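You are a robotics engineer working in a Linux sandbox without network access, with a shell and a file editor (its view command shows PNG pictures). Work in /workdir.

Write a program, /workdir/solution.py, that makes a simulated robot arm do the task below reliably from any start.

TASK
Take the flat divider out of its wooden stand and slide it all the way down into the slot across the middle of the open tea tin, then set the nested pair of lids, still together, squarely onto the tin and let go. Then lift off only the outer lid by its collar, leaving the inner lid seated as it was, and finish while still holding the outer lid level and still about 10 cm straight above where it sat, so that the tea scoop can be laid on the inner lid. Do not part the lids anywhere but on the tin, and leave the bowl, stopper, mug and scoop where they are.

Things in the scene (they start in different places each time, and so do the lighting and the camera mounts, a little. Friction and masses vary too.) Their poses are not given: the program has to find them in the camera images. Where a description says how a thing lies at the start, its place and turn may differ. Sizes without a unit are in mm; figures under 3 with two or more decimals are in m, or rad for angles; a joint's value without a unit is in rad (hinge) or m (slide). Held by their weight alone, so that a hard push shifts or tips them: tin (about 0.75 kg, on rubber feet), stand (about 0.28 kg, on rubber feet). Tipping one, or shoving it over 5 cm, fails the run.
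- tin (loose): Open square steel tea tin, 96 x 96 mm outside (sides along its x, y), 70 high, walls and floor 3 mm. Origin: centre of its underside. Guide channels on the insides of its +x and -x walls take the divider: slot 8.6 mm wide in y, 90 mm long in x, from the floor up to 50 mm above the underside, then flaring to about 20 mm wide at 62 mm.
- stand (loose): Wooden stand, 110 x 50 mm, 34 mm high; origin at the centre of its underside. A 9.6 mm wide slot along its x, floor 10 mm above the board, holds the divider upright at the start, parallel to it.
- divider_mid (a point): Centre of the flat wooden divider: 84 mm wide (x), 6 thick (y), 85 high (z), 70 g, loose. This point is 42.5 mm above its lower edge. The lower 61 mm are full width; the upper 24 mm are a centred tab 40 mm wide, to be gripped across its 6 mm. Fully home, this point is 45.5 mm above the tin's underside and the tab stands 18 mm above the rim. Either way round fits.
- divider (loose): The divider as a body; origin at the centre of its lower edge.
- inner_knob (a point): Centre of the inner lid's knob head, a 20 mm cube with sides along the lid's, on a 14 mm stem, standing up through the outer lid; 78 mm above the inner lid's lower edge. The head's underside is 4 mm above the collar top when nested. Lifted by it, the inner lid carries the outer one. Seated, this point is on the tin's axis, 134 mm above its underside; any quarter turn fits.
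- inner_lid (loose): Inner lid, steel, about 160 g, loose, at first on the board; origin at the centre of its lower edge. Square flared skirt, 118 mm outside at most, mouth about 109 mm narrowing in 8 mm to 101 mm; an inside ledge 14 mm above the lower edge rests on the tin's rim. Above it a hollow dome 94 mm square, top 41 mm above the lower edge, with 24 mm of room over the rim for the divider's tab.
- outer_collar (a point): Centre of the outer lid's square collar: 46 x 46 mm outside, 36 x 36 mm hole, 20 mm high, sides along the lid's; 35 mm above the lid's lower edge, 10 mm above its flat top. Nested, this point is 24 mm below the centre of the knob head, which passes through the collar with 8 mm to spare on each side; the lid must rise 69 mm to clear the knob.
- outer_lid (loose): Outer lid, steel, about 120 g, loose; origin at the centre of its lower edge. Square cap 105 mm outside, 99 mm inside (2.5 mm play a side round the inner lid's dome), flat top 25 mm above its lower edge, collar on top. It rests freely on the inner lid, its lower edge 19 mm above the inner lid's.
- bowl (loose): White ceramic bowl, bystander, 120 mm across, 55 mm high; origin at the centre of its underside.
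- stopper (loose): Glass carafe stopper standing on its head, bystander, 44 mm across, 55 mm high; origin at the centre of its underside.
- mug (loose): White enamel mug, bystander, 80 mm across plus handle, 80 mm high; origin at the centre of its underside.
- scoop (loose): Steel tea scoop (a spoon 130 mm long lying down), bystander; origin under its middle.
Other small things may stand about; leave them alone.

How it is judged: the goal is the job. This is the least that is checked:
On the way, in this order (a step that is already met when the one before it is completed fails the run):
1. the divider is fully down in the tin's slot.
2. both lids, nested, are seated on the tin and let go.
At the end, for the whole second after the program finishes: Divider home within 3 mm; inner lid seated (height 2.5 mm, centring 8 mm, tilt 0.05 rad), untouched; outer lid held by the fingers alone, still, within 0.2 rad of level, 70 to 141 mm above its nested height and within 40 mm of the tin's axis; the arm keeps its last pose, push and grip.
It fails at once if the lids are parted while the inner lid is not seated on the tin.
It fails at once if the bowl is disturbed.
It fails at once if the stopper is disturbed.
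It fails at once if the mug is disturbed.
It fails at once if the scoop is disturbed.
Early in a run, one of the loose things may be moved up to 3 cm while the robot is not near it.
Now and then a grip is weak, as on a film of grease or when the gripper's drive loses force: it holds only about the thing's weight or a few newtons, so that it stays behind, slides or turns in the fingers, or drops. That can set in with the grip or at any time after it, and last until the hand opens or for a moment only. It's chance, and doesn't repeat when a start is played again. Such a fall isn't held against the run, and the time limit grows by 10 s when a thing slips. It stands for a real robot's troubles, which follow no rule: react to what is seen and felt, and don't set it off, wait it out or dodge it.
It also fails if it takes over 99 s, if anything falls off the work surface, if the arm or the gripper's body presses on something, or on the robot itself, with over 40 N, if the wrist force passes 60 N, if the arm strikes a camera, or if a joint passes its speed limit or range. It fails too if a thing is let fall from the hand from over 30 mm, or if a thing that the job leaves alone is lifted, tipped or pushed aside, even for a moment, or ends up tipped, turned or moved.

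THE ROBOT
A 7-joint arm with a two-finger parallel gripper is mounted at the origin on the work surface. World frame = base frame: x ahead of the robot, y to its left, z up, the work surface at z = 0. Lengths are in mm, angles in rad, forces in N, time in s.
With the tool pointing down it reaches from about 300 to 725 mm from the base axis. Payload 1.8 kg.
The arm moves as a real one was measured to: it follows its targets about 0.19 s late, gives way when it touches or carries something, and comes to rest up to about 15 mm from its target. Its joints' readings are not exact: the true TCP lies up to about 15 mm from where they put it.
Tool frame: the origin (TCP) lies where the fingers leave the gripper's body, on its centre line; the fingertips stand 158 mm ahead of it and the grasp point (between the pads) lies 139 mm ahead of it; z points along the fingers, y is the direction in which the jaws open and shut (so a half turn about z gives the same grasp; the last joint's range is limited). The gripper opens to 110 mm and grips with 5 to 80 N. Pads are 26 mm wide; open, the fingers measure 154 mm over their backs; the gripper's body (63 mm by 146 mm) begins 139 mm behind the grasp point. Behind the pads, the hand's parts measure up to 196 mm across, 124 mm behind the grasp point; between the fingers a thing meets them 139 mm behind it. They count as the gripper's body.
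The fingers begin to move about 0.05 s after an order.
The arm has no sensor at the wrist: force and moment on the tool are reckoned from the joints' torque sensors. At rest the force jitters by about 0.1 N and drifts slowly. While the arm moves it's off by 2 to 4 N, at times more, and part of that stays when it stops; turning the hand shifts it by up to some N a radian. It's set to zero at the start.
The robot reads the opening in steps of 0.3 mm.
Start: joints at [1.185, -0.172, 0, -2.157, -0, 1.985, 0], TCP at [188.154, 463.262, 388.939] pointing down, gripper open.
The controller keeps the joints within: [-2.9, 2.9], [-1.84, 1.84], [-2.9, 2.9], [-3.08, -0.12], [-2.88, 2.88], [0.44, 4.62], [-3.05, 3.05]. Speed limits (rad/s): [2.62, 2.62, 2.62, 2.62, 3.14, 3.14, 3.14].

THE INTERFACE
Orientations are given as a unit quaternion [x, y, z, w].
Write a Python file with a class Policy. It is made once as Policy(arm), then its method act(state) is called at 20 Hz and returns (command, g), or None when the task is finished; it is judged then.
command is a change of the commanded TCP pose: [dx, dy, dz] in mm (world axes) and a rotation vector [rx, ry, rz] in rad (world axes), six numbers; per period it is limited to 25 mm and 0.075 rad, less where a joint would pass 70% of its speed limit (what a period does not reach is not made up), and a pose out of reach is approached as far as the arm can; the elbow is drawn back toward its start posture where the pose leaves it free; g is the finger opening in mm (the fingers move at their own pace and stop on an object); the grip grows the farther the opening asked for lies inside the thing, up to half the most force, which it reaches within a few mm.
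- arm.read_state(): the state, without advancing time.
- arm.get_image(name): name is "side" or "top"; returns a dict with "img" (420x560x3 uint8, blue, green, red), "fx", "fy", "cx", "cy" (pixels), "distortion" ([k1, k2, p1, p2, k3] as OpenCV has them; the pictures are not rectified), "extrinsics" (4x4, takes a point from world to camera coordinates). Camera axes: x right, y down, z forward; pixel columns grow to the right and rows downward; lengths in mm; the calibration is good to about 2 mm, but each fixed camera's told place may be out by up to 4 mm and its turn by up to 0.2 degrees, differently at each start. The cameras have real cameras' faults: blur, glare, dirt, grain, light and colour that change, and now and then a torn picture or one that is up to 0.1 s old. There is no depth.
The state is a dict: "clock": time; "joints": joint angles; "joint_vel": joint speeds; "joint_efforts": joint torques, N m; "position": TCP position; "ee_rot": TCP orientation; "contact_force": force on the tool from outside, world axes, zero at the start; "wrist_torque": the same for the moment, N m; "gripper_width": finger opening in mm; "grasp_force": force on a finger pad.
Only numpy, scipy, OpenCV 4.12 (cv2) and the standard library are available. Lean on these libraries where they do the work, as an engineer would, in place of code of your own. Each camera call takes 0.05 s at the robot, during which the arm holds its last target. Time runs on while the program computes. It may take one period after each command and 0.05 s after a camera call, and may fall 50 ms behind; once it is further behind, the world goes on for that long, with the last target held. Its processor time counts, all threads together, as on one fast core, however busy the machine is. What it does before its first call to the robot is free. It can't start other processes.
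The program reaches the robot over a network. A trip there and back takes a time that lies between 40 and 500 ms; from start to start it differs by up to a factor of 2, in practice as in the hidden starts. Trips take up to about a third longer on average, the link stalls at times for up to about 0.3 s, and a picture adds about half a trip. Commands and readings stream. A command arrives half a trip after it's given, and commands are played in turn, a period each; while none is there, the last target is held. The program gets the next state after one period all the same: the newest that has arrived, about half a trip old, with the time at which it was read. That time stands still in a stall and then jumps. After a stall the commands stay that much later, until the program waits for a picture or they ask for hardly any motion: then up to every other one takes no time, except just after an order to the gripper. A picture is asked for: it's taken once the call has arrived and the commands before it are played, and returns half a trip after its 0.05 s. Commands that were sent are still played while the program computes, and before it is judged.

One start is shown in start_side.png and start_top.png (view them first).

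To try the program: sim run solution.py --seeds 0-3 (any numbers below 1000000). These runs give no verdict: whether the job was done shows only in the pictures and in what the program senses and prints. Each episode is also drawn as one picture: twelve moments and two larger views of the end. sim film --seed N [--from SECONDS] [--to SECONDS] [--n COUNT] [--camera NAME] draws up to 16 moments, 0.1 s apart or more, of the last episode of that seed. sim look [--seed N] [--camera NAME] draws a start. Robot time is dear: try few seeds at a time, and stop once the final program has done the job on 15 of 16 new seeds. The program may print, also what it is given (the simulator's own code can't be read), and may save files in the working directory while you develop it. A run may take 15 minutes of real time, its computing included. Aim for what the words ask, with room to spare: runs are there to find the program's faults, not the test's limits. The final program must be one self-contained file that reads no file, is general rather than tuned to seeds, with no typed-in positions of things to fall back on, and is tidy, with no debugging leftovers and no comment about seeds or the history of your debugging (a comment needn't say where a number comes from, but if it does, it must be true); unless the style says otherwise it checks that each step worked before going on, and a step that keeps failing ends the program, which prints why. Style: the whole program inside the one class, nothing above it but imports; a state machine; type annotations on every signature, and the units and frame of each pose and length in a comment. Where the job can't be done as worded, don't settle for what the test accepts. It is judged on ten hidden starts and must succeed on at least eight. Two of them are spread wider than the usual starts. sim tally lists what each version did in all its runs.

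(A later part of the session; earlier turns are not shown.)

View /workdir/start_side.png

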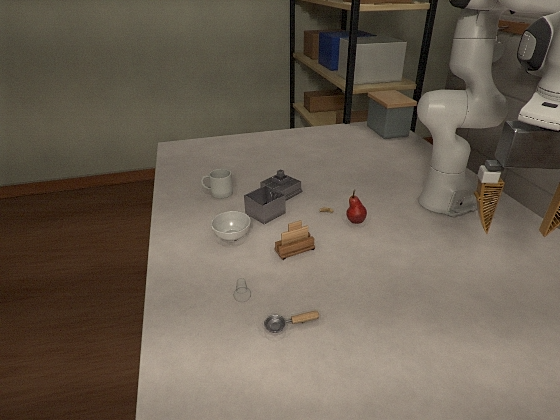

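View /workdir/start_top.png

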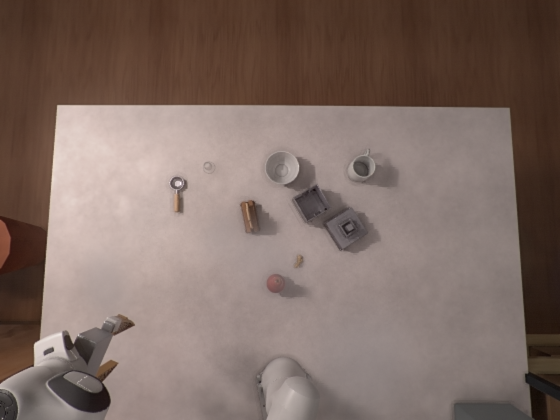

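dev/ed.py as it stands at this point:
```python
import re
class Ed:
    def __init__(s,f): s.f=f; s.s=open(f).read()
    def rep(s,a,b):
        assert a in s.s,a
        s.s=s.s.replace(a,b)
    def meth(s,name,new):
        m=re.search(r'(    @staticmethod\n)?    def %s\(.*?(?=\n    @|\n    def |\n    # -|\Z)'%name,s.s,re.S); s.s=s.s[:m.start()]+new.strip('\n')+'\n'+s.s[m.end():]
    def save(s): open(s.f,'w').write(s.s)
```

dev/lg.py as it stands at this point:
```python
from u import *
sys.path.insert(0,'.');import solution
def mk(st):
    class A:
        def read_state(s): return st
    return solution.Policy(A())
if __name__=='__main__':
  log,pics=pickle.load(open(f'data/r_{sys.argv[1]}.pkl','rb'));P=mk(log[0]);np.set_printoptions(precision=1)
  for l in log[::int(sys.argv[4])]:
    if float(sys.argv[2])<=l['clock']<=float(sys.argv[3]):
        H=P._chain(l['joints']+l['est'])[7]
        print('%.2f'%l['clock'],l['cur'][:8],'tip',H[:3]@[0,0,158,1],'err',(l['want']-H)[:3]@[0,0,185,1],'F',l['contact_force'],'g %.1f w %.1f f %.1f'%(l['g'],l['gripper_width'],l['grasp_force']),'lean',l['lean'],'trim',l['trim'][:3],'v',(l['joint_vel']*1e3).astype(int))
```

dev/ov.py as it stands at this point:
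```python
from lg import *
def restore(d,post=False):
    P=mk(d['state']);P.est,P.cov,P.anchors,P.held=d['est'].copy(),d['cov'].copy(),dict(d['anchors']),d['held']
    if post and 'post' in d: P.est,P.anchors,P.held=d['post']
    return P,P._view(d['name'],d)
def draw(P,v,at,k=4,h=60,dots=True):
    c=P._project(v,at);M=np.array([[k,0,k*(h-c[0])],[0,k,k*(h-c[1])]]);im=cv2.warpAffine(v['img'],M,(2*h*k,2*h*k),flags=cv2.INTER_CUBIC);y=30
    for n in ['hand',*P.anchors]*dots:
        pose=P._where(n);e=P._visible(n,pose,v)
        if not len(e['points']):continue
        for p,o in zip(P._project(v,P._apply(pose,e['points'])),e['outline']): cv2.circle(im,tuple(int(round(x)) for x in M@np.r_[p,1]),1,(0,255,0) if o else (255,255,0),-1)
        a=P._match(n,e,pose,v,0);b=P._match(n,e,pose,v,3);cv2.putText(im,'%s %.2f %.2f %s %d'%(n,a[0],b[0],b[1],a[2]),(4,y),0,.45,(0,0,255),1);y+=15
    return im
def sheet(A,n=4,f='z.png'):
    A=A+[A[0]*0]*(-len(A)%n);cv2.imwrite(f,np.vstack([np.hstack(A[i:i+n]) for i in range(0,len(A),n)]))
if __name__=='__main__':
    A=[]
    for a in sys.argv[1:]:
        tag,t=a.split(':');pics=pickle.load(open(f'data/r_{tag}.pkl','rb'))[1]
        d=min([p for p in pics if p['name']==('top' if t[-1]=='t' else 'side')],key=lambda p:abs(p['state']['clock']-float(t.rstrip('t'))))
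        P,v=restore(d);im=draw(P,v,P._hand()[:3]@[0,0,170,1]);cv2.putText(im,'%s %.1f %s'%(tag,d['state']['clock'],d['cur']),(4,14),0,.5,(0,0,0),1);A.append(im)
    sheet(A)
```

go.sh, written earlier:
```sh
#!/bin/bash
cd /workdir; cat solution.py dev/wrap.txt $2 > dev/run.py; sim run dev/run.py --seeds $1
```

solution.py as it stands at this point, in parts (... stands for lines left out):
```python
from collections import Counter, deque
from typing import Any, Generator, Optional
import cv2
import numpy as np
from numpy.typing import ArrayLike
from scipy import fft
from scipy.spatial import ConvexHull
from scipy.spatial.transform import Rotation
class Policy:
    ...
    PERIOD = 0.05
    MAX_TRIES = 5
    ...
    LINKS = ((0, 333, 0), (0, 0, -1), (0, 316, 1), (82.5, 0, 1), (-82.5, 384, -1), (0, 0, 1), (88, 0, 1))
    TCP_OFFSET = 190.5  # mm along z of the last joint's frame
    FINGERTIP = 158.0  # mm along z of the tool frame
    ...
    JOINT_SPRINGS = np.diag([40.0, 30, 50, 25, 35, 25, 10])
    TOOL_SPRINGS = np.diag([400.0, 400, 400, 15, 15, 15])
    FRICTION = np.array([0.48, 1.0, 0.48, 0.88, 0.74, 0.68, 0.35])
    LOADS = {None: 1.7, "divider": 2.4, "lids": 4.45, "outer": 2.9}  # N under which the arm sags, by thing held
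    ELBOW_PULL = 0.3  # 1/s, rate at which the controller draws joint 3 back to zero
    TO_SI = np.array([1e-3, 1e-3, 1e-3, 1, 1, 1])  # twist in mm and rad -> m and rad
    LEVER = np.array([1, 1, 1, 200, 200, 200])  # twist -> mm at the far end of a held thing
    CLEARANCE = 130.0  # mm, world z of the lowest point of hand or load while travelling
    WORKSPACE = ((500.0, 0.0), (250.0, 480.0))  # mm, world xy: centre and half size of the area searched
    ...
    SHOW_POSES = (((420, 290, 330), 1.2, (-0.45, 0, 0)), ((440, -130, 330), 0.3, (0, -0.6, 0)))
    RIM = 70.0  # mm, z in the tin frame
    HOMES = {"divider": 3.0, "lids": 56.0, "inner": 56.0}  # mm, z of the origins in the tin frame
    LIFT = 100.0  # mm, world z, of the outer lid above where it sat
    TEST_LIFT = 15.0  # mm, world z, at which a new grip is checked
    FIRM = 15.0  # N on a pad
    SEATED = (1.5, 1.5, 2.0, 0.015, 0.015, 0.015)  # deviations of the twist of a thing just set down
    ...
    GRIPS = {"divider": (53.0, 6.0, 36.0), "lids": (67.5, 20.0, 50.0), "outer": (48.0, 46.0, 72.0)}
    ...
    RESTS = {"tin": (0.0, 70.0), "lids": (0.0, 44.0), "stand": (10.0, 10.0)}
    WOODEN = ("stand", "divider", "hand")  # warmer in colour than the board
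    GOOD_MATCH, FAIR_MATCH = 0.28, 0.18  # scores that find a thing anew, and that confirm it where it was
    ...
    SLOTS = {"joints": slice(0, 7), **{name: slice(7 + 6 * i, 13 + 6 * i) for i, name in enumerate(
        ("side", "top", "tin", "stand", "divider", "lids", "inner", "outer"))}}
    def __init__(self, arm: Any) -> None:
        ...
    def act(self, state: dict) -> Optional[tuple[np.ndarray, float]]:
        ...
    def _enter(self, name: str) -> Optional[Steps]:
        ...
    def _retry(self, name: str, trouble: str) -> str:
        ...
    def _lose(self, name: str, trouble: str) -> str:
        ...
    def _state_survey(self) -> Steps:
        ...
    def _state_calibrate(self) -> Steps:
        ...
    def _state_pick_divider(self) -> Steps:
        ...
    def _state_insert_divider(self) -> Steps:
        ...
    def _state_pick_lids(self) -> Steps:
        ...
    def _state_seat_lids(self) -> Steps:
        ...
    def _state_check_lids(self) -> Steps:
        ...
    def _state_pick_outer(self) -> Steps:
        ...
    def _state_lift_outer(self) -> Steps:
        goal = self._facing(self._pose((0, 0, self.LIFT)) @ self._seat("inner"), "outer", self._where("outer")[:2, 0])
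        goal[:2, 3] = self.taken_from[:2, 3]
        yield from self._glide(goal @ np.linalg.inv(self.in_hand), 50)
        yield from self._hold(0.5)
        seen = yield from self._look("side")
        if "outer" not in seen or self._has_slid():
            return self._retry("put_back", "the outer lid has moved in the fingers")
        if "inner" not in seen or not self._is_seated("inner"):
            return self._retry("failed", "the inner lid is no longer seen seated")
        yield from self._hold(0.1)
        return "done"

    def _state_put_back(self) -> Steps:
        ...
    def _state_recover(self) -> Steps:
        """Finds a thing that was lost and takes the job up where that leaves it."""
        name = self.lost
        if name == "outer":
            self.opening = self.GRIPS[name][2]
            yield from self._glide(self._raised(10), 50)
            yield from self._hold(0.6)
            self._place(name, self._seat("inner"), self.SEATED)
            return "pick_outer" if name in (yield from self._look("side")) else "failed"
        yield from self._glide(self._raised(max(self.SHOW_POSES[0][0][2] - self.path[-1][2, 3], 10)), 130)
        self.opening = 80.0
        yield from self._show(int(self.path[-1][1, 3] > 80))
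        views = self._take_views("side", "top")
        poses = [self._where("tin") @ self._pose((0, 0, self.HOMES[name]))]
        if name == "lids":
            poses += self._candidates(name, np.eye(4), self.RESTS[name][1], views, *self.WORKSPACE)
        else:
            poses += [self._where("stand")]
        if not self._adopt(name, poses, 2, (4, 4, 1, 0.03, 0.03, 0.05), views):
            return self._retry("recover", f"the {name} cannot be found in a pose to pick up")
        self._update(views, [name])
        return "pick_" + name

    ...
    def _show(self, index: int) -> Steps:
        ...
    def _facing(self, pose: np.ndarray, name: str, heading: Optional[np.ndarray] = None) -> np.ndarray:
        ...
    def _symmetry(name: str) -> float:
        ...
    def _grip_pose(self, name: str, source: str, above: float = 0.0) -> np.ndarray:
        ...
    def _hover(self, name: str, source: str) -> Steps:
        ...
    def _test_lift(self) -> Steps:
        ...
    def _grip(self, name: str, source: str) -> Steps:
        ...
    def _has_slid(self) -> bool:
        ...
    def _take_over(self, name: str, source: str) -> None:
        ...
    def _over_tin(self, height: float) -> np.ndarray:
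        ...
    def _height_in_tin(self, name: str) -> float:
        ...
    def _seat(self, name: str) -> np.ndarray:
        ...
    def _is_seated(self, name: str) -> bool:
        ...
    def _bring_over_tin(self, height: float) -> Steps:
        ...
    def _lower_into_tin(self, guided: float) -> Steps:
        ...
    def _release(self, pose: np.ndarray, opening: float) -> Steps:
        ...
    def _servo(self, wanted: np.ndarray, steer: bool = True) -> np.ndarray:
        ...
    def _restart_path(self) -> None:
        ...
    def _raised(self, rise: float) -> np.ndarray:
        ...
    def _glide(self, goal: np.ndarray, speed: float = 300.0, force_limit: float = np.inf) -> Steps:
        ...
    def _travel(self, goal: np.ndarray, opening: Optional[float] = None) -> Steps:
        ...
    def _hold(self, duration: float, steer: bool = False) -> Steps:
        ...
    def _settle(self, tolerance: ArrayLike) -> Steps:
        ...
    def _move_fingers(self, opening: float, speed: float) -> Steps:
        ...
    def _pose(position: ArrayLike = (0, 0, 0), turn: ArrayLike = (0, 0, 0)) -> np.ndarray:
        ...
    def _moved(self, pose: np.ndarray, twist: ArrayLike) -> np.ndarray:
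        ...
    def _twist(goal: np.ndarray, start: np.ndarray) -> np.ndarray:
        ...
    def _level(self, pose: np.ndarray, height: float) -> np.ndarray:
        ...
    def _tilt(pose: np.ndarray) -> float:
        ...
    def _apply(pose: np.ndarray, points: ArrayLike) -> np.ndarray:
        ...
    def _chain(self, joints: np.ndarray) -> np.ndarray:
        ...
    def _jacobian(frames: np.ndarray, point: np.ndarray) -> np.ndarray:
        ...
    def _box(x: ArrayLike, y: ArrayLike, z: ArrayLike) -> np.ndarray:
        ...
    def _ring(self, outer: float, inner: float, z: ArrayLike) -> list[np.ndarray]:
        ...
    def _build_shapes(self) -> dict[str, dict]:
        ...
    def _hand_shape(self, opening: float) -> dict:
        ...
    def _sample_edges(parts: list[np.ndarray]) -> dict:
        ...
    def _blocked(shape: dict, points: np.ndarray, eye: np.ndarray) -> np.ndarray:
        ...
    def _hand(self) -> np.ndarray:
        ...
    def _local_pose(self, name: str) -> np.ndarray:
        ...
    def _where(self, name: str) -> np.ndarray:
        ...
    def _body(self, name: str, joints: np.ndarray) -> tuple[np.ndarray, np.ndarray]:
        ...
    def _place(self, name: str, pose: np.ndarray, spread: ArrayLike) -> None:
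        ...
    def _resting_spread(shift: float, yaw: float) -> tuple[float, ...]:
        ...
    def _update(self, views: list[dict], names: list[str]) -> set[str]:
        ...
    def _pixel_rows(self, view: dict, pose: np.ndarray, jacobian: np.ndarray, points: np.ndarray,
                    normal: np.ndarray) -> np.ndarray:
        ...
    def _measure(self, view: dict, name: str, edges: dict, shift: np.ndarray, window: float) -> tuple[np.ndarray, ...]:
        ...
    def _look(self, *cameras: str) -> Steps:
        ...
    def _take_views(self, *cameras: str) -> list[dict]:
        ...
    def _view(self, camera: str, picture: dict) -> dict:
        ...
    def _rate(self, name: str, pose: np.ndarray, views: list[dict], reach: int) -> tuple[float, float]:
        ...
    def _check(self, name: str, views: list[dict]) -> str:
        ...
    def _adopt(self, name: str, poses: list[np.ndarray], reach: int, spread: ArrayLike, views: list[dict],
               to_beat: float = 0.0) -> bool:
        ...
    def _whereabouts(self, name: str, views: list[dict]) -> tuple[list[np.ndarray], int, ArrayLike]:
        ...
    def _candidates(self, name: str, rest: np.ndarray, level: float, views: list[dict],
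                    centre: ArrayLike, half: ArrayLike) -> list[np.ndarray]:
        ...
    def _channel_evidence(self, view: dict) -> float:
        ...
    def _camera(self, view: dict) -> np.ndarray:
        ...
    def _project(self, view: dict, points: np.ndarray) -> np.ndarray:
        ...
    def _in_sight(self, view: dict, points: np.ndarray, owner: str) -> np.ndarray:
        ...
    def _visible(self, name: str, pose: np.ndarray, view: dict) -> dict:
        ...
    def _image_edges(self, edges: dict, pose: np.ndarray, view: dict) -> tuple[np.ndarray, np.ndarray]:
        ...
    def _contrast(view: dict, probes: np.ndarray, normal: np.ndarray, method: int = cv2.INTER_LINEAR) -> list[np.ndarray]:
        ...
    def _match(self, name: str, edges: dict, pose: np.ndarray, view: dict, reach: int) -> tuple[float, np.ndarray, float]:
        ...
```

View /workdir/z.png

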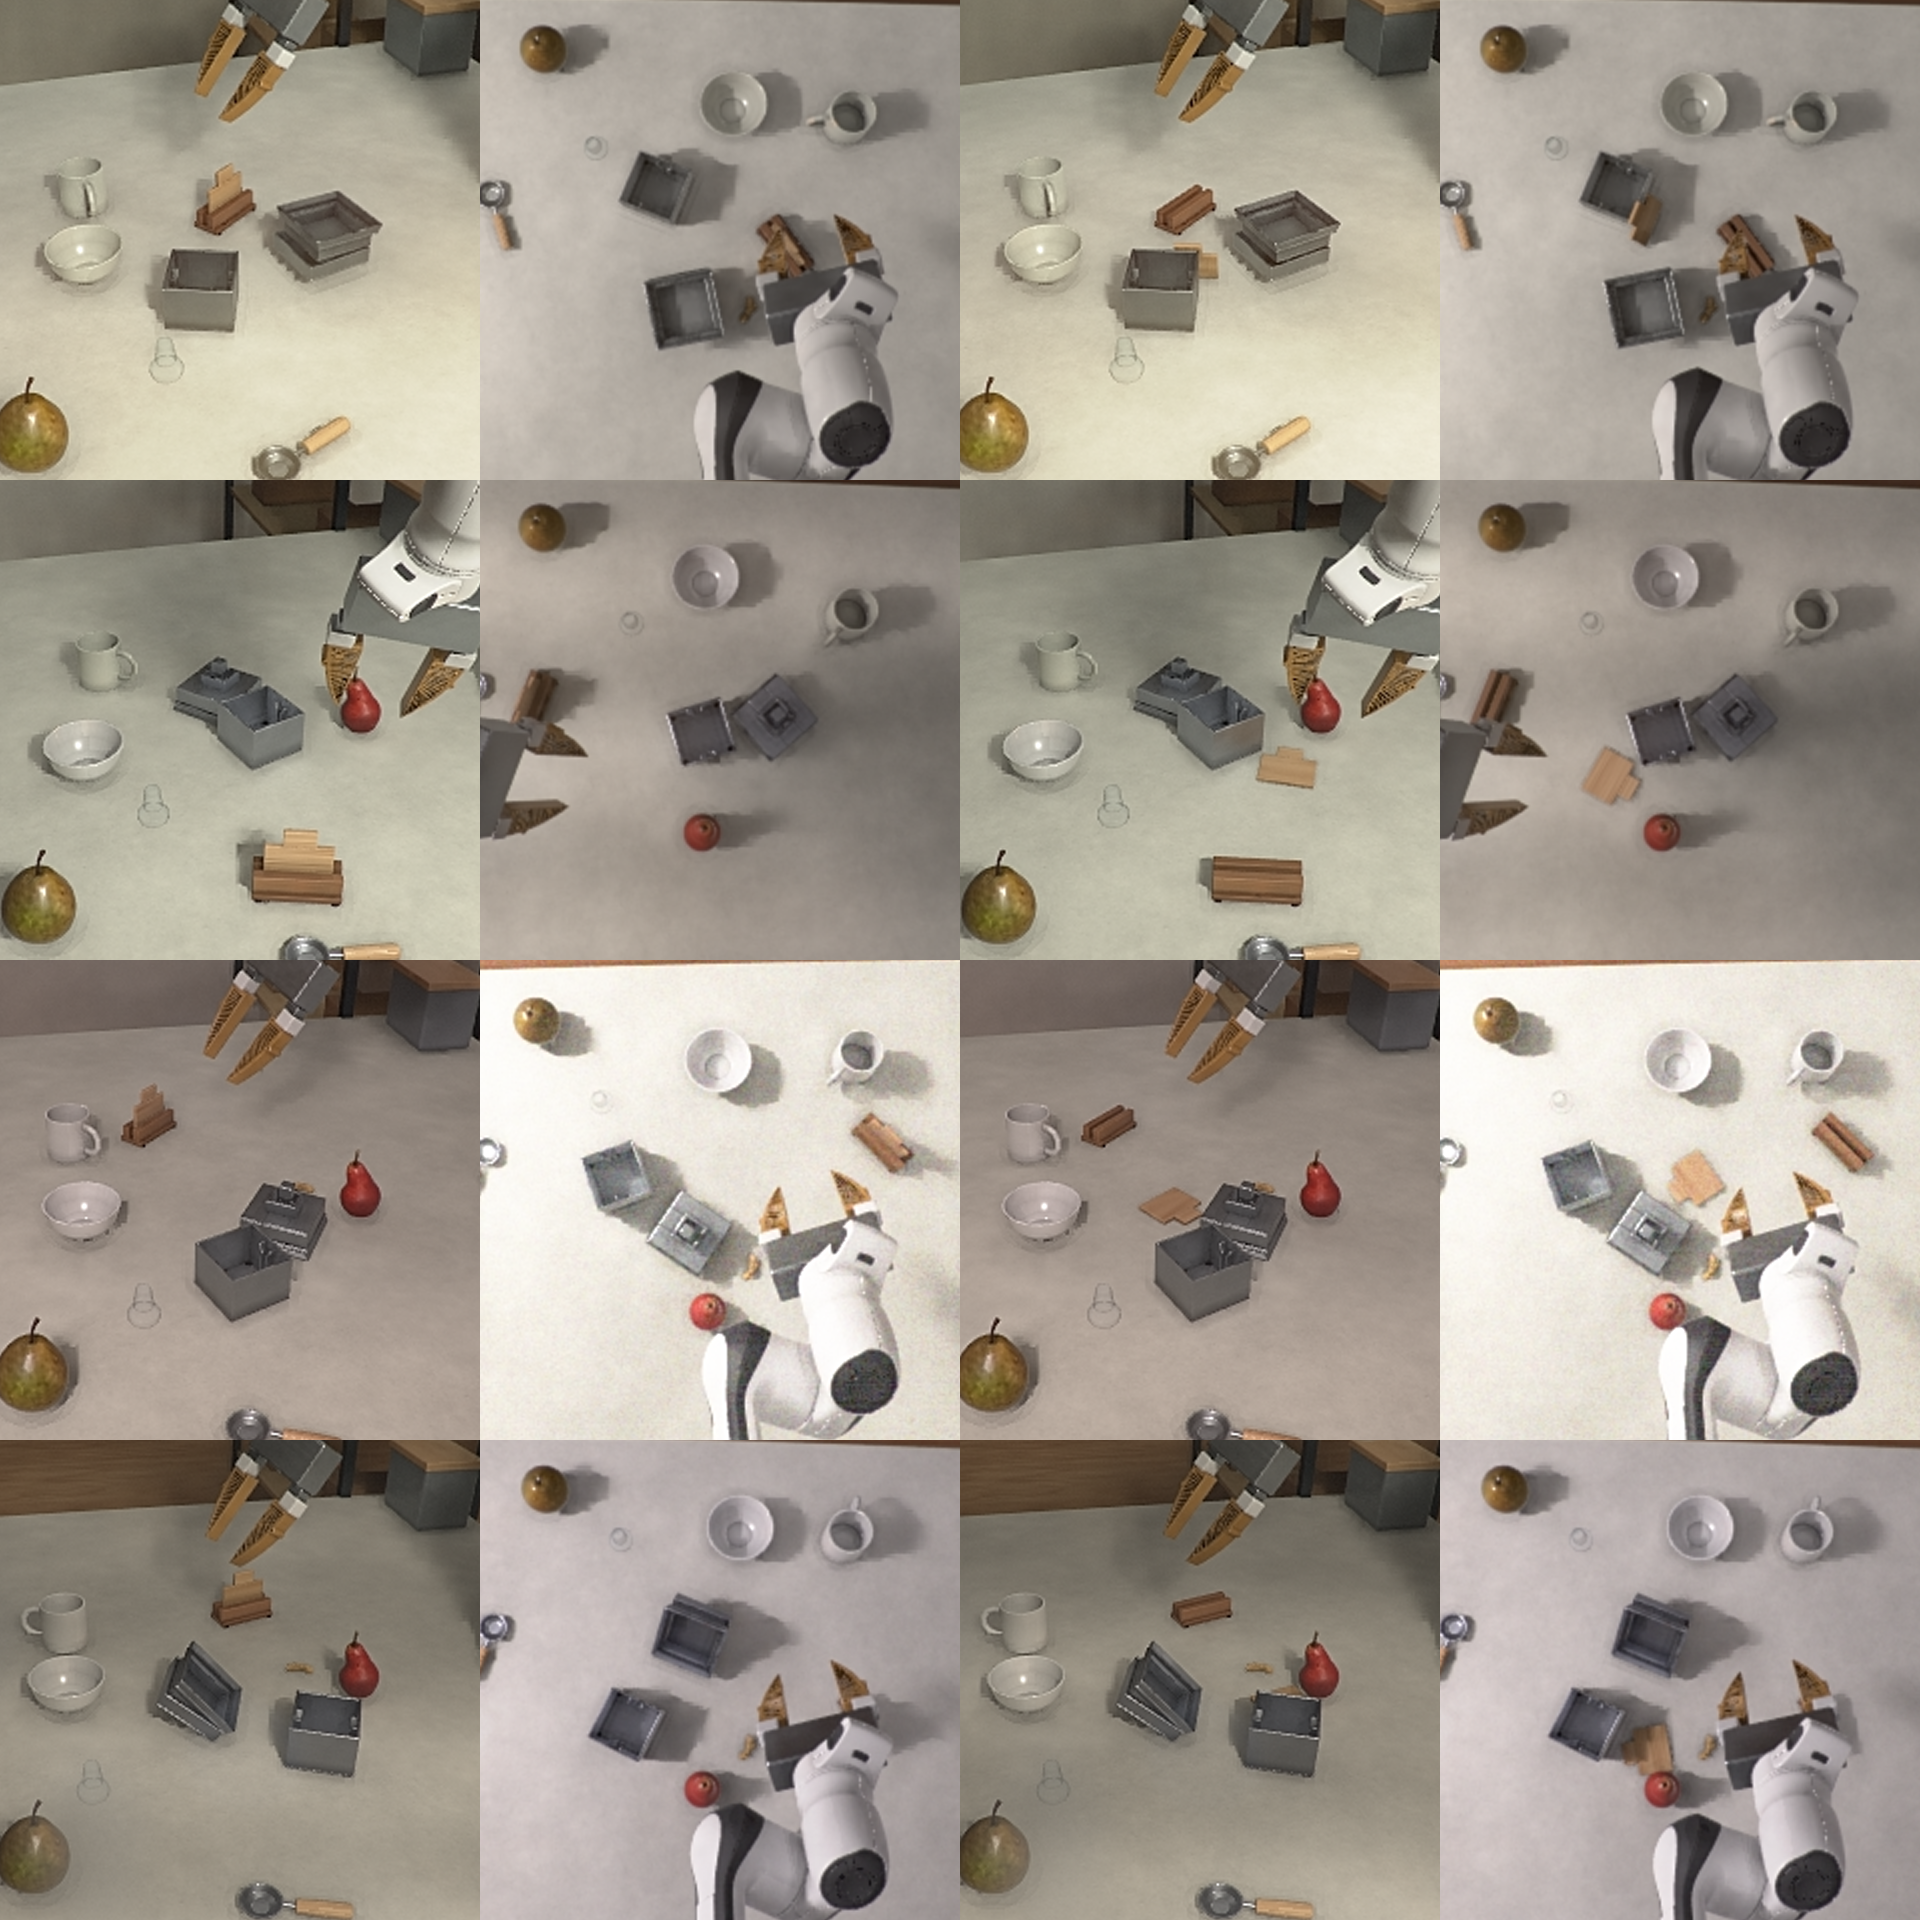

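```bash
cd /workdir/dev; python3 - <<'E'
from ed import *
e=Ed('../solution.py')
e.rep('''        goal = self._facing(self._pose((0, 0, self.LIFT)) @ self._seat("inner"), "outer", self._where("outer")[:2, 0])
        goal[:2, 3] = self.taken_from[:2, 3]
''','''        goal = self._level(self.taken_from, self._seat("inner")[2, 3] + self.LIFT)
''')
e.rep('''            poses += self._candidates(name, np.eye(4), self.RESTS[name][1], views, *self.WORKSPACE)
''','''            spots = self._candidates(name, np.eye(4), self.RESTS[name][1], views, *self.WORKSPACE)
            poses += [spot for spot in spots if np.linalg.norm((spot - poses[0])[:2, 3]) > 90]
''')
e.save()
E
rm ../data/r_*; time ./go.sh 12-19 | grep -v -e inhand -e settle -e '>> [sc]'
```

```text
seed 12: ran (44.83 s, 1.14 s of it while the program computed)
  peaks (forces smoothed over 0.04 s; joint_speed as a share of its limit): {'wrist_N': 4.4, 'joint_speed': 0.38}
  printed:
       check tin moved [  0.15 186.71] [-14.    10.     0.02  -0.     0.    -0.05]
    6.9 >> pick_divider
    12.7 >> insert_divider
       release [ 0.32  0.32  4.68  0.08 -0.11 -0.03] [-1.15  3.16  4.46]
    21.6 >> pick_lids
       release [ 1.08  0.49 57.62  0.13 -0.26  0.01] [-1.09 -0.15  0.59]
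    37.4 >> pick_outer
    40.7 >> lift_outer
    43.4 >> done
    Done: divider home, inner lid seated, outer lid held above it.
    tag 00614
seed 13: ran (46.97 s, 1.07 s of it while the program computed)
  peaks (forces smoothed over 0.04 s; joint_speed as a share of its limit): {'wrist_N': 4.66, 'joint_speed': 0.32}
  printed:
       check tin moved [  0.17 167.13] [ -6.   -30.     0.01  -0.     0.     0.03]
    7.5 >> pick_divider
    13.9 >> insert_divider
       release [ 0.32  0.42  4.05  0.11 -0.22  0.04] [3.76 2.31 3.97]
    22.3 >> pick_lids
       release [ 0.95  0.01 57.41  0.07 -0.29  0.03] [4.07 2.67 0.11]
    38.9 >> pick_outer
    42.7 >> lift_outer
    45.5 >> done
    Done: divider home, inner lid seated, outer lid held above it.
    tag 07236
seed 14: ran (61.3 s, 1.32 s of it while the program computed)
  peaks (forces smoothed over 0.04 s; joint_speed as a share of its limit): {'wrist_N': 3.9, 'joint_speed': 0.35}
  printed:
       check tin moved [  0.08 178.95] [22.   -6.   -0.02 -0.   -0.    0.  ]
    7.3 >> pick_divider
    13.8 s: the grip on the divider has weakened
    13.8 >> put_back
       release [-161.63  405.49   13.2    -0.02   -0.42   13.78] [ 0.56  1.63 -0.28]
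    16.2 >> pick_divider
    21.9 s: no firm grip on the divider
    21.9 >> pick_divider
    27.4 >> insert_divider
       release [ 0.81 -0.44  4.81 -0.05 -0.27  0.01] [-0.68 -0.11  3.29]
    36.2 >> pick_lids
       release [ 0.44 -0.13 56.6   0.01 -0.14 -0.07] [-0.67  0.48 -2.6 ]
    53.4 >> pick_outer
    57.1 >> lift_outer
    59.8 >> done
    Done: divider home, inner lid seated, outer lid held above it.
    tag 82875
seed 15: ran (45.9 s, 1.26 s of it while the program computed)
  peaks (forces smoothed over 0.04 s; joint_speed as a share of its limit): {'wrist_N': 4.29, 'joint_speed': 0.54}
  printed:
       check tin moved [  0.05 182.7 ] [18.   14.    0.02 -0.    0.    0.02]
    7.4 >> pick_divider
    14.1 >> insert_divider
       release [ 0.77 -0.25  3.37 -0.04 -0.2  -0.02] [-0.98 -3.2   4.36]
    22.8 >> pick_lids
       release [ 0.97 -0.58 56.48  0.05 -0.29 -0.17] [-0.77 -1.63  2.56]
    38.4 >> pick_outer
    41.6 >> lift_outer
    44.4 >> done
    Done: divider home, inner lid seated, outer lid held above it.
    tag 01384
seed 16: ran (49.43 s, 0.97 s of it while the program computed)
  peaks (forces smoothed over 0.04 s; joint_speed as a share of its limit): {'wrist_N': 5.92, 'joint_speed': 0.49}
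  printed:
       check tin moved [  0.22 179.89] [ -6.   -18.     0.    -0.     0.     0.01]
    8.0 >> pick_divider
    15.1 >> insert_divider
       release [-0.04  0.6   3.73  0.14 -0.02  0.02] [-4.51  1.2   4.48]
    24.1 >> pick_lids
       release [ 0.92 -0.   56.64  0.14 -0.32 -0.06] [-4.52  1.08 -0.13]
    41.4 >> pick_outer
    45.1 >> lift_outer
    47.9 >> done
    Done: divider home, inner lid seated, outer lid held above it.
    tag 49034
seed 17: ran (59.46 s, 1.48 s of it while the program computed)
  peaks (forces smoothed over 0.04 s; joint_speed as a share of its limit): {'wrist_N': 4.03, 'joint_speed': 0.48}
  printed:
       check tin moved [  0.18 169.57] [  2.   -18.    -0.    -0.     0.    -0.02]
    7.1 >> pick_divider
    13.3 >> insert_divider
       release [ 0.99 -0.08  4.14 -0.01 -0.31  0.  ] [0.35 0.02 3.87]
    21.5 >> pick_lids
    35.4 s: the lids did not go down over the rim
    40.5 s: the lids did not go down over the rim
    45.5 s: the lids did not go down over the rim
       release [ 2.15  0.09 60.47  0.03 -0.64  0.  ] [1.83 0.45 4.15]
    52.0 >> pick_outer
    55.3 >> lift_outer
    58.0 >> done
    Done: divider home, inner lid seated, outer lid held above it.
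    tag 65699
seed 18: ran (43.93 s, 1.2 s of it while the program computed)
  peaks (forces smoothed over 0.04 s; joint_speed as a share of its limit): {'wrist_N': 5.97, 'joint_speed': 0.49}
  printed:
       check tin moved [  0.04 169.25] [ 6.   34.    0.01 -0.   -0.   -0.02]
    7.2 >> pick_divider
    13.5 >> insert_divider
       release [ 2.53  2.3   2.75  0.12 -0.65 -0.39] [3.51 1.16 4.82]
    21.4 >> pick_lids
       release [ 2.18  0.86 56.36  0.04 -0.55  0.01] [2.42 0.3  1.93]
    36.6 >> pick_outer
    39.8 >> lift_outer
    42.5 >> done
    Done: divider home, inner lid seated, outer lid held above it.
    tag 15731
seed 19: ran (44.88 s, 0.99 s of it while the program computed)
  peaks (forces smoothed over 0.04 s; joint_speed as a share of its limit): {'wrist_N': 5.23, 'joint_speed': 0.38}
  printed:
       check tin moved [ 0.05 88.49] [14.    6.   -0.01 -0.    0.   -0.01]
    6.7 >> pick_divider
    13.8 >> insert_divider
       release [ 0.49  0.08  2.7  -0.02 -0.27  0.04] [0.39 0.16 2.15]
    22.3 >> pick_lids
       release [ 0.83 -0.19 56.93 -0.03 -0.3   0.02] [ 0.03 -0.53 -0.19]
    37.5 >> pick_outer
    40.8 >> lift_outer
    43.4 >> done
    Done: divider home, inner lid seated, outer lid held above it.
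    tag 62135
seed 12 drawn, picture: /workdir/pics/film_35_12.png
seed 13 drawn, picture: /workdir/pics/film_35_13.png
seed 14 drawn, picture: /workdir/pics/film_35_14.png
seed 15 drawn, picture: /workdir/pics/film_35_15.png
seed 16 drawn, picture: /workdir/pics/film_35_16.png
seed 17 drawn, picture: /workdir/pics/film_35_17.png
seed 18 drawn, picture: /workdir/pics/film_35_18.png
seed 19 drawn, picture: /workdir/pics/film_35_19.png
8 run

real	6m45.791s
user	0m0.093s
sys	0m0.027s
```

```bash
cd /workdir; python3 dev/lg.py 65699 24 29 3 | sed 's/lean.*//';  python3 dev/lg.py 65699 31 36 2 | sed 's/lean.*//'; python3 dev/lg.py 65699 49 55 4 | sed 's/lean.*//'; python3 dev/ov.py 65699:24 65699:28 65699:31 65699:37 65699:52 65699:55 65699:58 15731:17; python3 - <<'E'
import sys;sys.path.insert(0,'dev')
from ov import *
for d in pickle.load(open('data/r_65699.pkl','rb'))[1]:
    if 'post' in d:
        P,v=restore(d,True);s=d['state'];print('%.1f'%s['clock'],d['cur'],P._hand()[:3,3]-s['position'],P._local_pose(P.held)[:3,3] if P.held else '',P._where('tin')[:3,3],P.est[7:13]*[1,1,1,1e3,1e3,1e3])
E
```

View /workdir/z.png

```text
24.73 pick_lid tip [ 465.2 -200.3  116.2] err [-0.1 -0.4  1.1] F [ 1.6 -0.8  2.7] g 50.0 w 50.0 f 0.0 
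24.88 pick_lid tip [ 465.3 -200.3  116.2] err [-0.1 -0.4 -4.2] F [ 1.7 -0.9  2.7] g 50.0 w 50.0 f 0.0 
25.03 pick_lid tip [ 465.3 -200.3  116.2] err [ -0.2  -0.4 -13.9] F [ 1.7 -0.7  2.7] g 50.0 w 50.0 f 0.0 
25.18 pick_lid tip [ 465.3 -200.8  115.5] err [ -0.2   0.2 -24.9] F [ 2.  -0.4  3.3] g 50.0 w 50.0 f 0.0 
25.33 pick_lid tip [ 464.7 -201.7  110.9] err [  0.4   1.1 -31.5] F [2.1 0.1 3.6] g 50.0 w 50.0 f 0.0 
25.49 pick_lid tip [ 464.  -202.1  100.8] err [  1.1   1.6 -29.9] F [2.8 0.1 2.6] g 50.0 w 50.0 f 0.0 
25.63 pick_lid tip [ 463.6 -201.9   89.1] err [  1.6   1.4 -21.5] F [1.8 0.2 1.7] g 50.0 w 50.0 f 0.0 
25.79 pick_lid tip [ 463.3 -201.5   76.9] err [ 1.9  0.9 -9.3] F [ 1.1 -0.   1.1] g 50.0 w 50.0 f 0.0 
25.94 pick_lid tip [ 463.4 -201.2   69.1] err [ 1.9  0.7 -1.5] F [ 1.1 -0.3  1.1] g 50.0 w 50.0 f 0.0 
26.09 pick_lid tip [ 463.7 -201.3   66.5] err [1.6 0.7 1. ] F [ 1.1 -0.5  1.6] g 46.0 w 50.0 f 0.0 
26.23 pick_lid tip [ 464.1 -201.3   66.6] err [1.2 0.8 0.9] F [ 1.  -0.5  1.6] g 33.7 w 50.0 f 0.0 
26.38 pick_lid tip [ 464.3 -201.2   66.6] err [1.  0.7 0.9] F [ 1.1 -0.6  1.3] g 21.4 w 45.2 f 0.0 
26.54 pick_lid tip [ 464.3 -201.1   66.6] err [0.9 0.6 0.9] F [ 1.  -0.7  1.2] g 9.1 w 32.6 f 0.0 
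26.68 pick_lid tip [ 464.4 -201.    66.6] err [0.8 0.4 0.9] F [0.4 0.6 1.3] g 5.0 w 21.2 f 0.5 
26.84 pick_lid tip [ 464.5 -200.9   66.6] err [0.7 0.3 0.9] F [ 1.1 -0.9  1.4] g 5.0 w 17.7 f 40.0 
26.98 pick_lid tip [ 464.5 -200.9   66.6] err [0.7 0.3 0.9] F [ 1.  -1.1  1.4] g 5.0 w 17.7 f 40.0 
27.14 pick_lid tip [ 464.5 -200.9   66.6] err [0.7 0.3 0.9] F [ 1.  -1.1  1.3] g 5.0 w 17.7 f 40.0 
27.29 pick_lid tip [ 464.5 -200.9   66.6] err [-0.  -0.   2.3] F [ 0.9 -1.1  1.6] g 5.0 w 17.7 f 40.0 
27.44 pick_lid tip [ 464.5 -200.9   66.6] err [-0.  -0.   7.5] F [ 0.9 -1.2  1.5] g 5.0 w 17.7 f 40.0 
27.59 pick_lid tip [ 464.5 -200.5   66.9] err [-0.  -0.4 12.3] F [ 0.9 -1.  -2.3] g 5.0 w 17.7 f 40.0 
27.74 pick_lid tip [ 464.6 -199.3   69.5] err [ 0.  -1.7 12.1] F [ 1.6 -0.6 -3. ] g 5.0 w 17.7 f 40.0 
27.89 pick_lid tip [ 465.7 -199.2   74.7] err [-1.1 -1.8  6.9] F [ 1.4 -0.4 -2.9] g 5.0 w 17.7 f 40.0 
28.02 pick_lid tip [ 466.3 -199.5   79.7] err [-1.7 -1.5  1.9] F [ 1.6 -0.3 -2.9] g 5.0 w 17.7 f 40.0 
28.51 seat_lid tip [ 466.1 -199.9   83.4] err [-1.5 -1.3  0.8] F [ 1.3 -0.1 -3.1] g 5.0 w 17.7 f 40.0 
28.65 seat_lid tip [ 466.1 -199.8   83.4] err [-1.5 -1.3 12.2] F [ 1.3 -0.  -3.1] g 5.0 w 17.7 f 40.0 
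28.80 seat_lid tip [ 466.1 -199.8   83.4] err [-1.4 -1.4 30.3] F [ 1.3 -0.1 -3.2] g 5.0 w 17.7 f 40.0 
28.95 seat_lid tip [ 465.4 -199.5   86.2] err [-0.7 -1.7 49.2] F [ 1.4 -0.3 -3.9] g 5.0 w 17.7 f 40.0 
31.01 seat_lid tip [614.  -34.6 187.1] err [  3.7  -5.7 -20.6] F [ 3.5 -0.8 -1.9] g 5.0 w 17.7 f 40.0 
31.11 seat_lid tip [615.4 -37.7 178.7] err [  2.2  -2.6 -12.2] F [ 3.3 -1.6 -2.1] g 5.0 w 17.7 f 40.0 
31.21 seat_lid tip [615.8 -40.2 169.8] err [ 1.9 -0.1 -3.3] F [ 2.6 -0.9 -2.5] g 5.0 w 17.7 f 40.0 
31.30 seat_lid tip [615.6 -41.6 164.9] err [2.2 1.2 1.6] F [ 2.  -0.4 -2.2] g 5.0 w 17.7 f 40.0 
31.71 seat_lid tip [617.2 -43.3 164.9] err [0.4 3.2 0.8] F [ 1.2 -0.6 -2.8] g 5.0 w 17.7 f 40.0 
31.80 seat_lid tip [617.3 -43.2 165. ] err [ 0.3  3.  -2.9] F [ 1.3 -0.7 -2.7] g 5.0 w 17.7 f 40.0 
31.91 seat_lid tip [617.3 -43.1 165. ] err [ 0.3  2.9 -8.6] F [ 1.3 -0.9 -2.8] g 5.0 w 17.7 f 40.0 
32.01 seat_lid tip [617.3 -43.1 165. ] err [  0.4   3.  -14.7] F [ 1.1 -0.9 -2.8] g 5.0 w 17.7 f 40.0 
32.11 seat_lid tip [617.6 -43.2 164.6] err [  0.1   3.1 -19.2] F [ 1.1 -1.1 -2.4] g 5.0 w 17.7 f 40.0 
32.22 seat_lid tip [617.8 -43.  162.3] err [ -0.2   2.9 -18.9] F [ 1.8 -1.  -1.2] g 5.0 w 17.7 f 40.0 
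32.32 seat_lid tip [617.6 -42.3 157.8] err [  0.    2.2 -14.4] F [ 2.4 -1.  -0.9] g 5.0 w 17.7 f 40.0 
32.40 seat_lid tip [617.2 -41.4 152.8] err [ 0.4  1.3 -9.4] F [ 2.3 -1.2 -1. ] g 5.0 w 17.7 f 40.0 
32.51 seat_lid tip [616.8 -40.3 146.5] err [ 0.9  0.2 -3. ] F [ 2.3 -1.8 -1. ] g 5.0 w 17.7 f 40.0 
32.60 seat_lid tip [616.5 -39.9 142.8] err [ 1.2 -0.1  0.6] F [ 2.7 -1.7 -1.4] g 5.0 w 17.7 f 40.0 
32.70 seat_lid tip [616.4 -40.4 141.5] err [1.3 0.4 1.9] F [ 2.8 -1.7 -1.3] g 5.0 w 17.7 f 40.0 
32.81 seat_lid tip [616.7 -41.2 141.5] err [0.9 1.1 1.9] F [ 2.8 -1.4 -1.3] g 5.0 w 16.9 f 40.7 
32.92 seat_lid tip [617.  -41.6 141.4] err [ 0.7  1.5 -0.2] F [ 2.8 -1.6 -1.8] g 5.0 w 16.6 f 40.0 
33.02 seat_lid tip [617.  -41.7 141.4] err [ 0.6  1.7 -2.4] F [ 2.6 -1.6 -1.4] g 5.0 w 16.6 f 40.0 
33.12 seat_lid tip [617.  -41.6 141.4] err [ 0.6  1.6 -4.6] F [ 2.6 -1.4 -1.5] g 5.0 w 16.6 f 40.0 
33.22 seat_lid tip [617.1 -41.5 141.4] err [ 0.5  1.4 -6.8] F [ 2.8 -1.6 -1.4] g 5.0 w 16.6 f 40.0 
33.32 seat_lid tip [617.3 -41.3 141.2] err [ 0.3  1.2 -8.8] F [ 2.6 -1.8 -1.2] g 5.0 w 16.6 f 40.0 
33.41 seat_lid tip [617.4 -41.1 140.3] err [  0.2   1.  -10.1] F [ 2.9 -1.9 -0.8] g 5.0 w 16.6 f 40.0 
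33.52 seat_lid tip [617.4 -40.9 138.4] err [  0.2   0.9 -10.3] F [ 2.8 -2.4 -0.8] g 5.0 w 16.6 f 40.0 
33.62 seat_lid tip [617.3 -40.8 136. ] err [  0.3   0.7 -10.2] F [ 2.8 -1.9 -0.8] g 5.0 w 16.6 f 40.0 
33.72 seat_lid tip [617.3 -40.7 133.5] err [ 0.4  0.6 -9.8] F [ 2.  -2.1 -0.8] g 5.0 w 16.6 f 40.0 
33.82 seat_lid tip [617.3 -40.6 131. ] err [ 0.4  0.5 -9.6] F [ 2.2 -2.3 -0.6] g 5.0 w 16.6 f 40.0 
33.92 seat_lid tip [617.3 -40.5 128.7] err [ 0.3  0.4 -9.5] F [ 2.7 -2.  -0.8] g 5.0 w 16.6 f 40.0 
34.01 seat_lid tip [617.8 -40.6 128.1] err [ -0.2   0.5 -10. ] F [ 2.3 -1.8  1.7] g 5.0 w 16.6 f 40.0 
34.12 seat_lid tip [618.4 -40.6 128.1] err [-0.9  0.5 -9.9] F [ 2.  -1.8  2.4] g 5.0 w 16.6 f 40.1 
34.22 seat_lid tip [618.8 -40.6 128. ] err [-1.3  0.6 -9.9] F [ 1.4 -1.9  3.7] g 5.0 w 16.6 f 40.1 
34.31 seat_lid tip [619.3 -40.7 128. ] err [-1.8  0.6 -9.8] F [ 0.9 -2.   4.5] g 5.0 w 16.6 f 40.1 
34.42 seat_lid tip [619.3 -40.7 127.9] err [-1.8  0.6 -9.8] F [ 0.7 -1.8  4.9] g 5.0 w 16.6 f 40.1 
34.51 seat_lid tip [619.3 -40.7 127.9] err [-1.8  0.6 -9.8] F [ 0.6 -1.8  5.2] g 5.0 w 16.6 f 40.1 
34.62 seat_lid tip [619.3 -40.7 127.9] err [-0.   0.   1.6] F [ 0.4 -1.8  5.3] g 5.0 w 16.6 f 40.1 
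34.72 seat_lid tip [619.3 -40.7 127.9] err [-0.  0.  6.] F [ 0.4 -1.8  5.5] g 5.0 w 16.6 f 40.1 
34.80 seat_lid tip [619.3 -40.7 127.9] err [-0.  -0.  12.1] F [ 0.3 -1.9  5.7] g 5.0 w 16.6 f 40.1 
34.92 seat_lid tip [619.3 -40.7 128.3] err [-0.1  0.  18.7] F [ 1.8 -2.  -1.9] g 5.0 w 16.6 f 40.0 
35.02 seat_lid tip [619.3 -41.  129.8] err [-0.   0.3 24.3] F [ 2.  -2.  -2.7] g 5.0 w 16.6 f 40.0 
35.11 seat_lid tip [619.6 -41.3 132.9] err [-0.3  0.6 27.3] F [ 2.5 -1.2 -3. ] g 5.0 w 16.6 f 40.0 
35.22 seat_lid tip [620.2 -41.5 138.8] err [-0.8  0.9 25.7] F [ 2.  -2.  -3.1] g 5.0 w 16.6 f 40.0 
35.31 seat_lid tip [620.8 -41.6 145.5] err [-1.5  1.  20.8] F [ 2.1 -1.6 -3.7] g 5.0 w 16.6 f 40.0 
35.42 seat_lid tip [621.2 -41.6 153.9] err [-3.8  1.6 12.5] F [ 2.1 -1.2 -2.9] g 5.0 w 16.6 f 40.0 
35.52 seat_lid tip [621.4 -41.5 161.1] err [-3.9  1.5  5.3] F [ 1.8 -1.4 -2.2] g 5.0 w 16.6 f 40.0 
35.62 seat_lid tip [621.3 -41.4 166.4] err [-3.9  1.4  0.1] F [ 1.7 -1.1 -1.9] g 5.0 w 16.6 f 40.0 
35.71 seat_lid tip [620.7 -41.2 168.7] err [-3.2  1.1 -2.2] F [ 2.  -0.8 -1.8] g 5.0 w 16.6 f 40.0 
35.81 seat_lid tip [619.5 -40.8 168.8] err [-2.   0.7 -2.4] F [ 2.4 -0.8 -2. ] g 5.0 w 16.6 f 40.0 
35.92 seat_lid tip [618.9 -40.4 168.5] err [-1.1  0.5 -2.2] F [ 2.4 -0.9 -1.8] g 5.0 w 16.6 f 40.0 
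49.11 seat_lid tip [617.5 -40.3 140.5] err [  0.   -0.1 -14.9] F [ 3.1 -0.6 -0.3] g 5.0 w 16.6 f 40.0 
49.31 seat_lid tip [617.4 -40.2 135.3] err [  0.1  -0.2 -14. ] F [ 3.5 -0.5  0.1] g 5.0 w 16.6 f 40.0 
49.50 seat_lid tip [617.4 -40.2 130.7] err [  0.1  -0.2 -11.7] F [ 3.5 -0.8  0.1] g 5.0 w 16.6 f 40.0 
49.71 seat_lid tip [618.  -40.2 127.9] err [-0.6 -0.2 -8.9] F [3.3 0.3 2.4] g 5.0 w 16.6 f 40.0 
49.91 seat_lid tip [619.  -40.3 127.8] err [-1.6 -0.1 -8.8] F [2.  0.4 4.3] g 5.0 w 16.6 f 40.1 
50.10 seat_lid tip [619.3 -40.3 127.8] err [-0.1  0.   0. ] F [2.  0.5 4.4] g 5.0 w 16.6 f 40.1 
50.31 seat_lid tip [619.4 -40.3 127.8] err [-0.1  0.  -0. ] F [2.1 0.3 4. ] g 30.4 w 16.6 f 40.1 
50.51 seat_lid tip [619.4 -40.3 127.8] err [-0.1 -0.  -0. ] F [3.  0.4 2. ] g 44.3 w 24.5 f 0.0 
50.71 seat_lid tip [619.4 -40.3 127.8] err [-0.1  0.  -0. ] F [2.8 0.1 2.3] g 58.1 w 38.1 f 0.0 
50.91 seat_lid tip [619.4 -40.3 127.8] err [-0.1  0.  -0. ] F [3.  0.1 2.3] g 72.0 w 52.0 f 0.0 
51.11 check_li tip [619.4 -40.3 127.8] err [-0.1  0.  -0. ] F [ 2.8 -0.   2.1] g 72.0 w 65.8 f 0.0 
51.30 check_li tip [619.4 -40.3 127.8] err [-0.1  0.  -0. ] F [2.8 0.1 2.1] g 72.0 w 71.8 f 0.0 
51.50 check_li tip [619.4 -40.3 127.8] err [-0.1  0.  -0. ] F [2.7 0.2 2.1] g 72.0 w 72.1 f 0.0 
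52.07 pick_out tip [619.5 -40.  128. ] err [ 0.2 -0.6 -6.2] F [2.8 0.2 2. ] g 72.0 w 72.1 f 0.0 
52.27 pick_out tip [619.5 -40.  128. ] err [  1.   -2.2 -21. ] F [2.6 0.2 1.8] g 72.0 w 72.1 f 0.0 
52.48 pick_out tip [620.3 -40.6 124.3] err [  0.3  -1.9 -20.3] F [2.9 0.2 3. ] g 72.0 w 72.1 f 0.0 
52.67 pick_out tip [620.3 -42.5 111. ] err [ 0.4 -0.2 -7. ] F [ 2.3 -0.5  2.6] g 72.0 w 72.1 f 0.0 
52.88 pick_out tip [620.4 -43.2 102.6] err [0.5 0.6 1.4] F [ 3.6 -0.4  3.6] g 68.0 w 72.1 f 0.8 
53.06 pick_out tip [620.5 -43.2 102.6] err [0.3 0.6 1.4] F [ 3.3 -0.9  3.5] g 51.5 w 72.1 f 0.6 
53.27 pick_out tip [620.8 -43.3 102.7] err [-0.   0.6  1.3] F [ 3.7 -1.3  3.1] g 35.1 w 58.8 f 0.4 
53.48 pick_out tip [620.9 -43.2 102.7] err [-0.2  0.5  1.3] F [ 3.6 -0.9  3. ] g 31.0 w 43.2 f 40.1 
53.67 pick_out tip [620.9 -43.2 102.7] err [-0.2  0.5  1.3] F [ 3.5 -0.9  3. ] g 31.0 w 43.2 f 40.0 
53.87 pick_out tip [620.9 -43.2 102.7] err [-0.2  0.5  1.3] F [ 3.6 -0.8  3. ] g 31.0 w 43.2 f 40.0 
54.08 pick_out tip [620.9 -43.2 102.7] err [-0.   0.   3.9] F [ 3.6 -0.9  3.1] g 31.0 w 43.2 f 40.0 
54.27 pick_out tip [621.  -43.2 102.8] err [-0.1  0.  11. ] F [ 3.8 -0.8  0.9] g 31.0 w 43.2 f 40.0 
54.47 pick_out tip [621.8 -43.2 106.4] err [-0.9  0.1 11.4] F [ 3.9 -0.8 -1. ] g 31.0 w 43.2 f 40.0 
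54.67 pick_out tip [622.8 -43.4 114.1] err [-1.9  0.2  3.6] F [ 3.6 -0.2 -1.5] g 31.0 w 43.2 f 40.0 
0.6 survey [-8.43 -0.33 -1.31]  [614.13 -20.94  -0.  ] [-0.13  2.36 -1.57  0.57  0.86 -1.9 ]
3.2 calibrate [-8.16  2.97 -1.74]  [613.87 -22.36   0.  ] [-1.61  1.63 -2.32 -0.44 -0.15 -1.36]
6.3 calibrate [-1.44  3.99 -2.94]  [617.49 -40.37  -0.  ] [-0.    1.94 -2.04 -0.77 -0.56 -0.1 ]
7.0 calibrate [-1.36  3.49 -3.01]  [617.92 -40.66  -0.  ] [ 0.39  2.11 -1.7  -0.66 -0.42  0.13]
9.6 pick_divider [-4.91  2.98 -2.21]  [618.07 -40.51  -0.01] [ 0.81  2.35 -1.64 -0.69 -0.32 -0.04]
13.2 pick_divider [-4.73  2.73 -1.9 ] [  0.19   0.04 209.26] [618.25 -40.51  -0.01] [ 1.07  2.69 -1.3  -0.6  -0.32 -0.05]
16.7 insert_divider [-3.01  6.01 -1.84] [  0.     0.07 209.25] [618.3  -40.53  -0.01] [ 1.23  2.83 -1.26 -0.59 -0.16 -0.06]
24.6 pick_lids [-1.31  5.4  -1.66]  [618.45 -40.69  -0.02] [ 1.31  2.87 -1.06 -0.51 -0.25  0.01]
28.4 pick_lids [-1.3   5.09 -1.55] [  1.22   0.08 224.51] [618.6  -40.61  -0.02] [ 1.48  2.99 -0.85 -0.4  -0.39 -0.08]
31.7 seat_lids [-2.86  5.57 -1.75] [  1.23   0.12 224.43] [618.59 -40.64  -0.02] [ 1.43  3.03 -0.89 -0.45 -0.44 -0.08]
36.2 seat_lids [-2.76  5.78 -1.88] [  1.31   0.05 224.79] [618.64 -40.69  -0.01] [ 1.29  2.95 -0.75 -0.37 -0.7  -0.06]
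41.3 seat_lids [-2.63  6.15 -1.97] [  1.3    0.01 225.06] [618.67 -40.73  -0.01] [ 1.2   2.94 -0.69 -0.35 -0.87 -0.04]
46.4 seat_lids [-2.54  6.46 -2.04] [  1.28  -0.02 225.32] [618.66 -40.78  -0.01] [ 1.09  2.91 -0.66 -0.34 -0.98 -0.02]
51.9 check_lids [-2.52  6.56 -1.84]  [618.61 -40.6   -0.01] [ 0.81  3.11 -0.77 -0.38 -0.9   0.25]
55.1 pick_outer [-2.48  6.64 -1.72] [ -0.09   0.02 203.54] [618.59 -40.39  -0.01] [ 0.61  3.3  -0.84 -0.37 -0.8   0.47]
57.8 lift_outer [-2.34  6.8  -1.64] [ -0.     0.04 203.78] [618.6  -40.4   -0.01] [ 0.51  3.33 -0.86 -0.41 -0.9   0.51]
```

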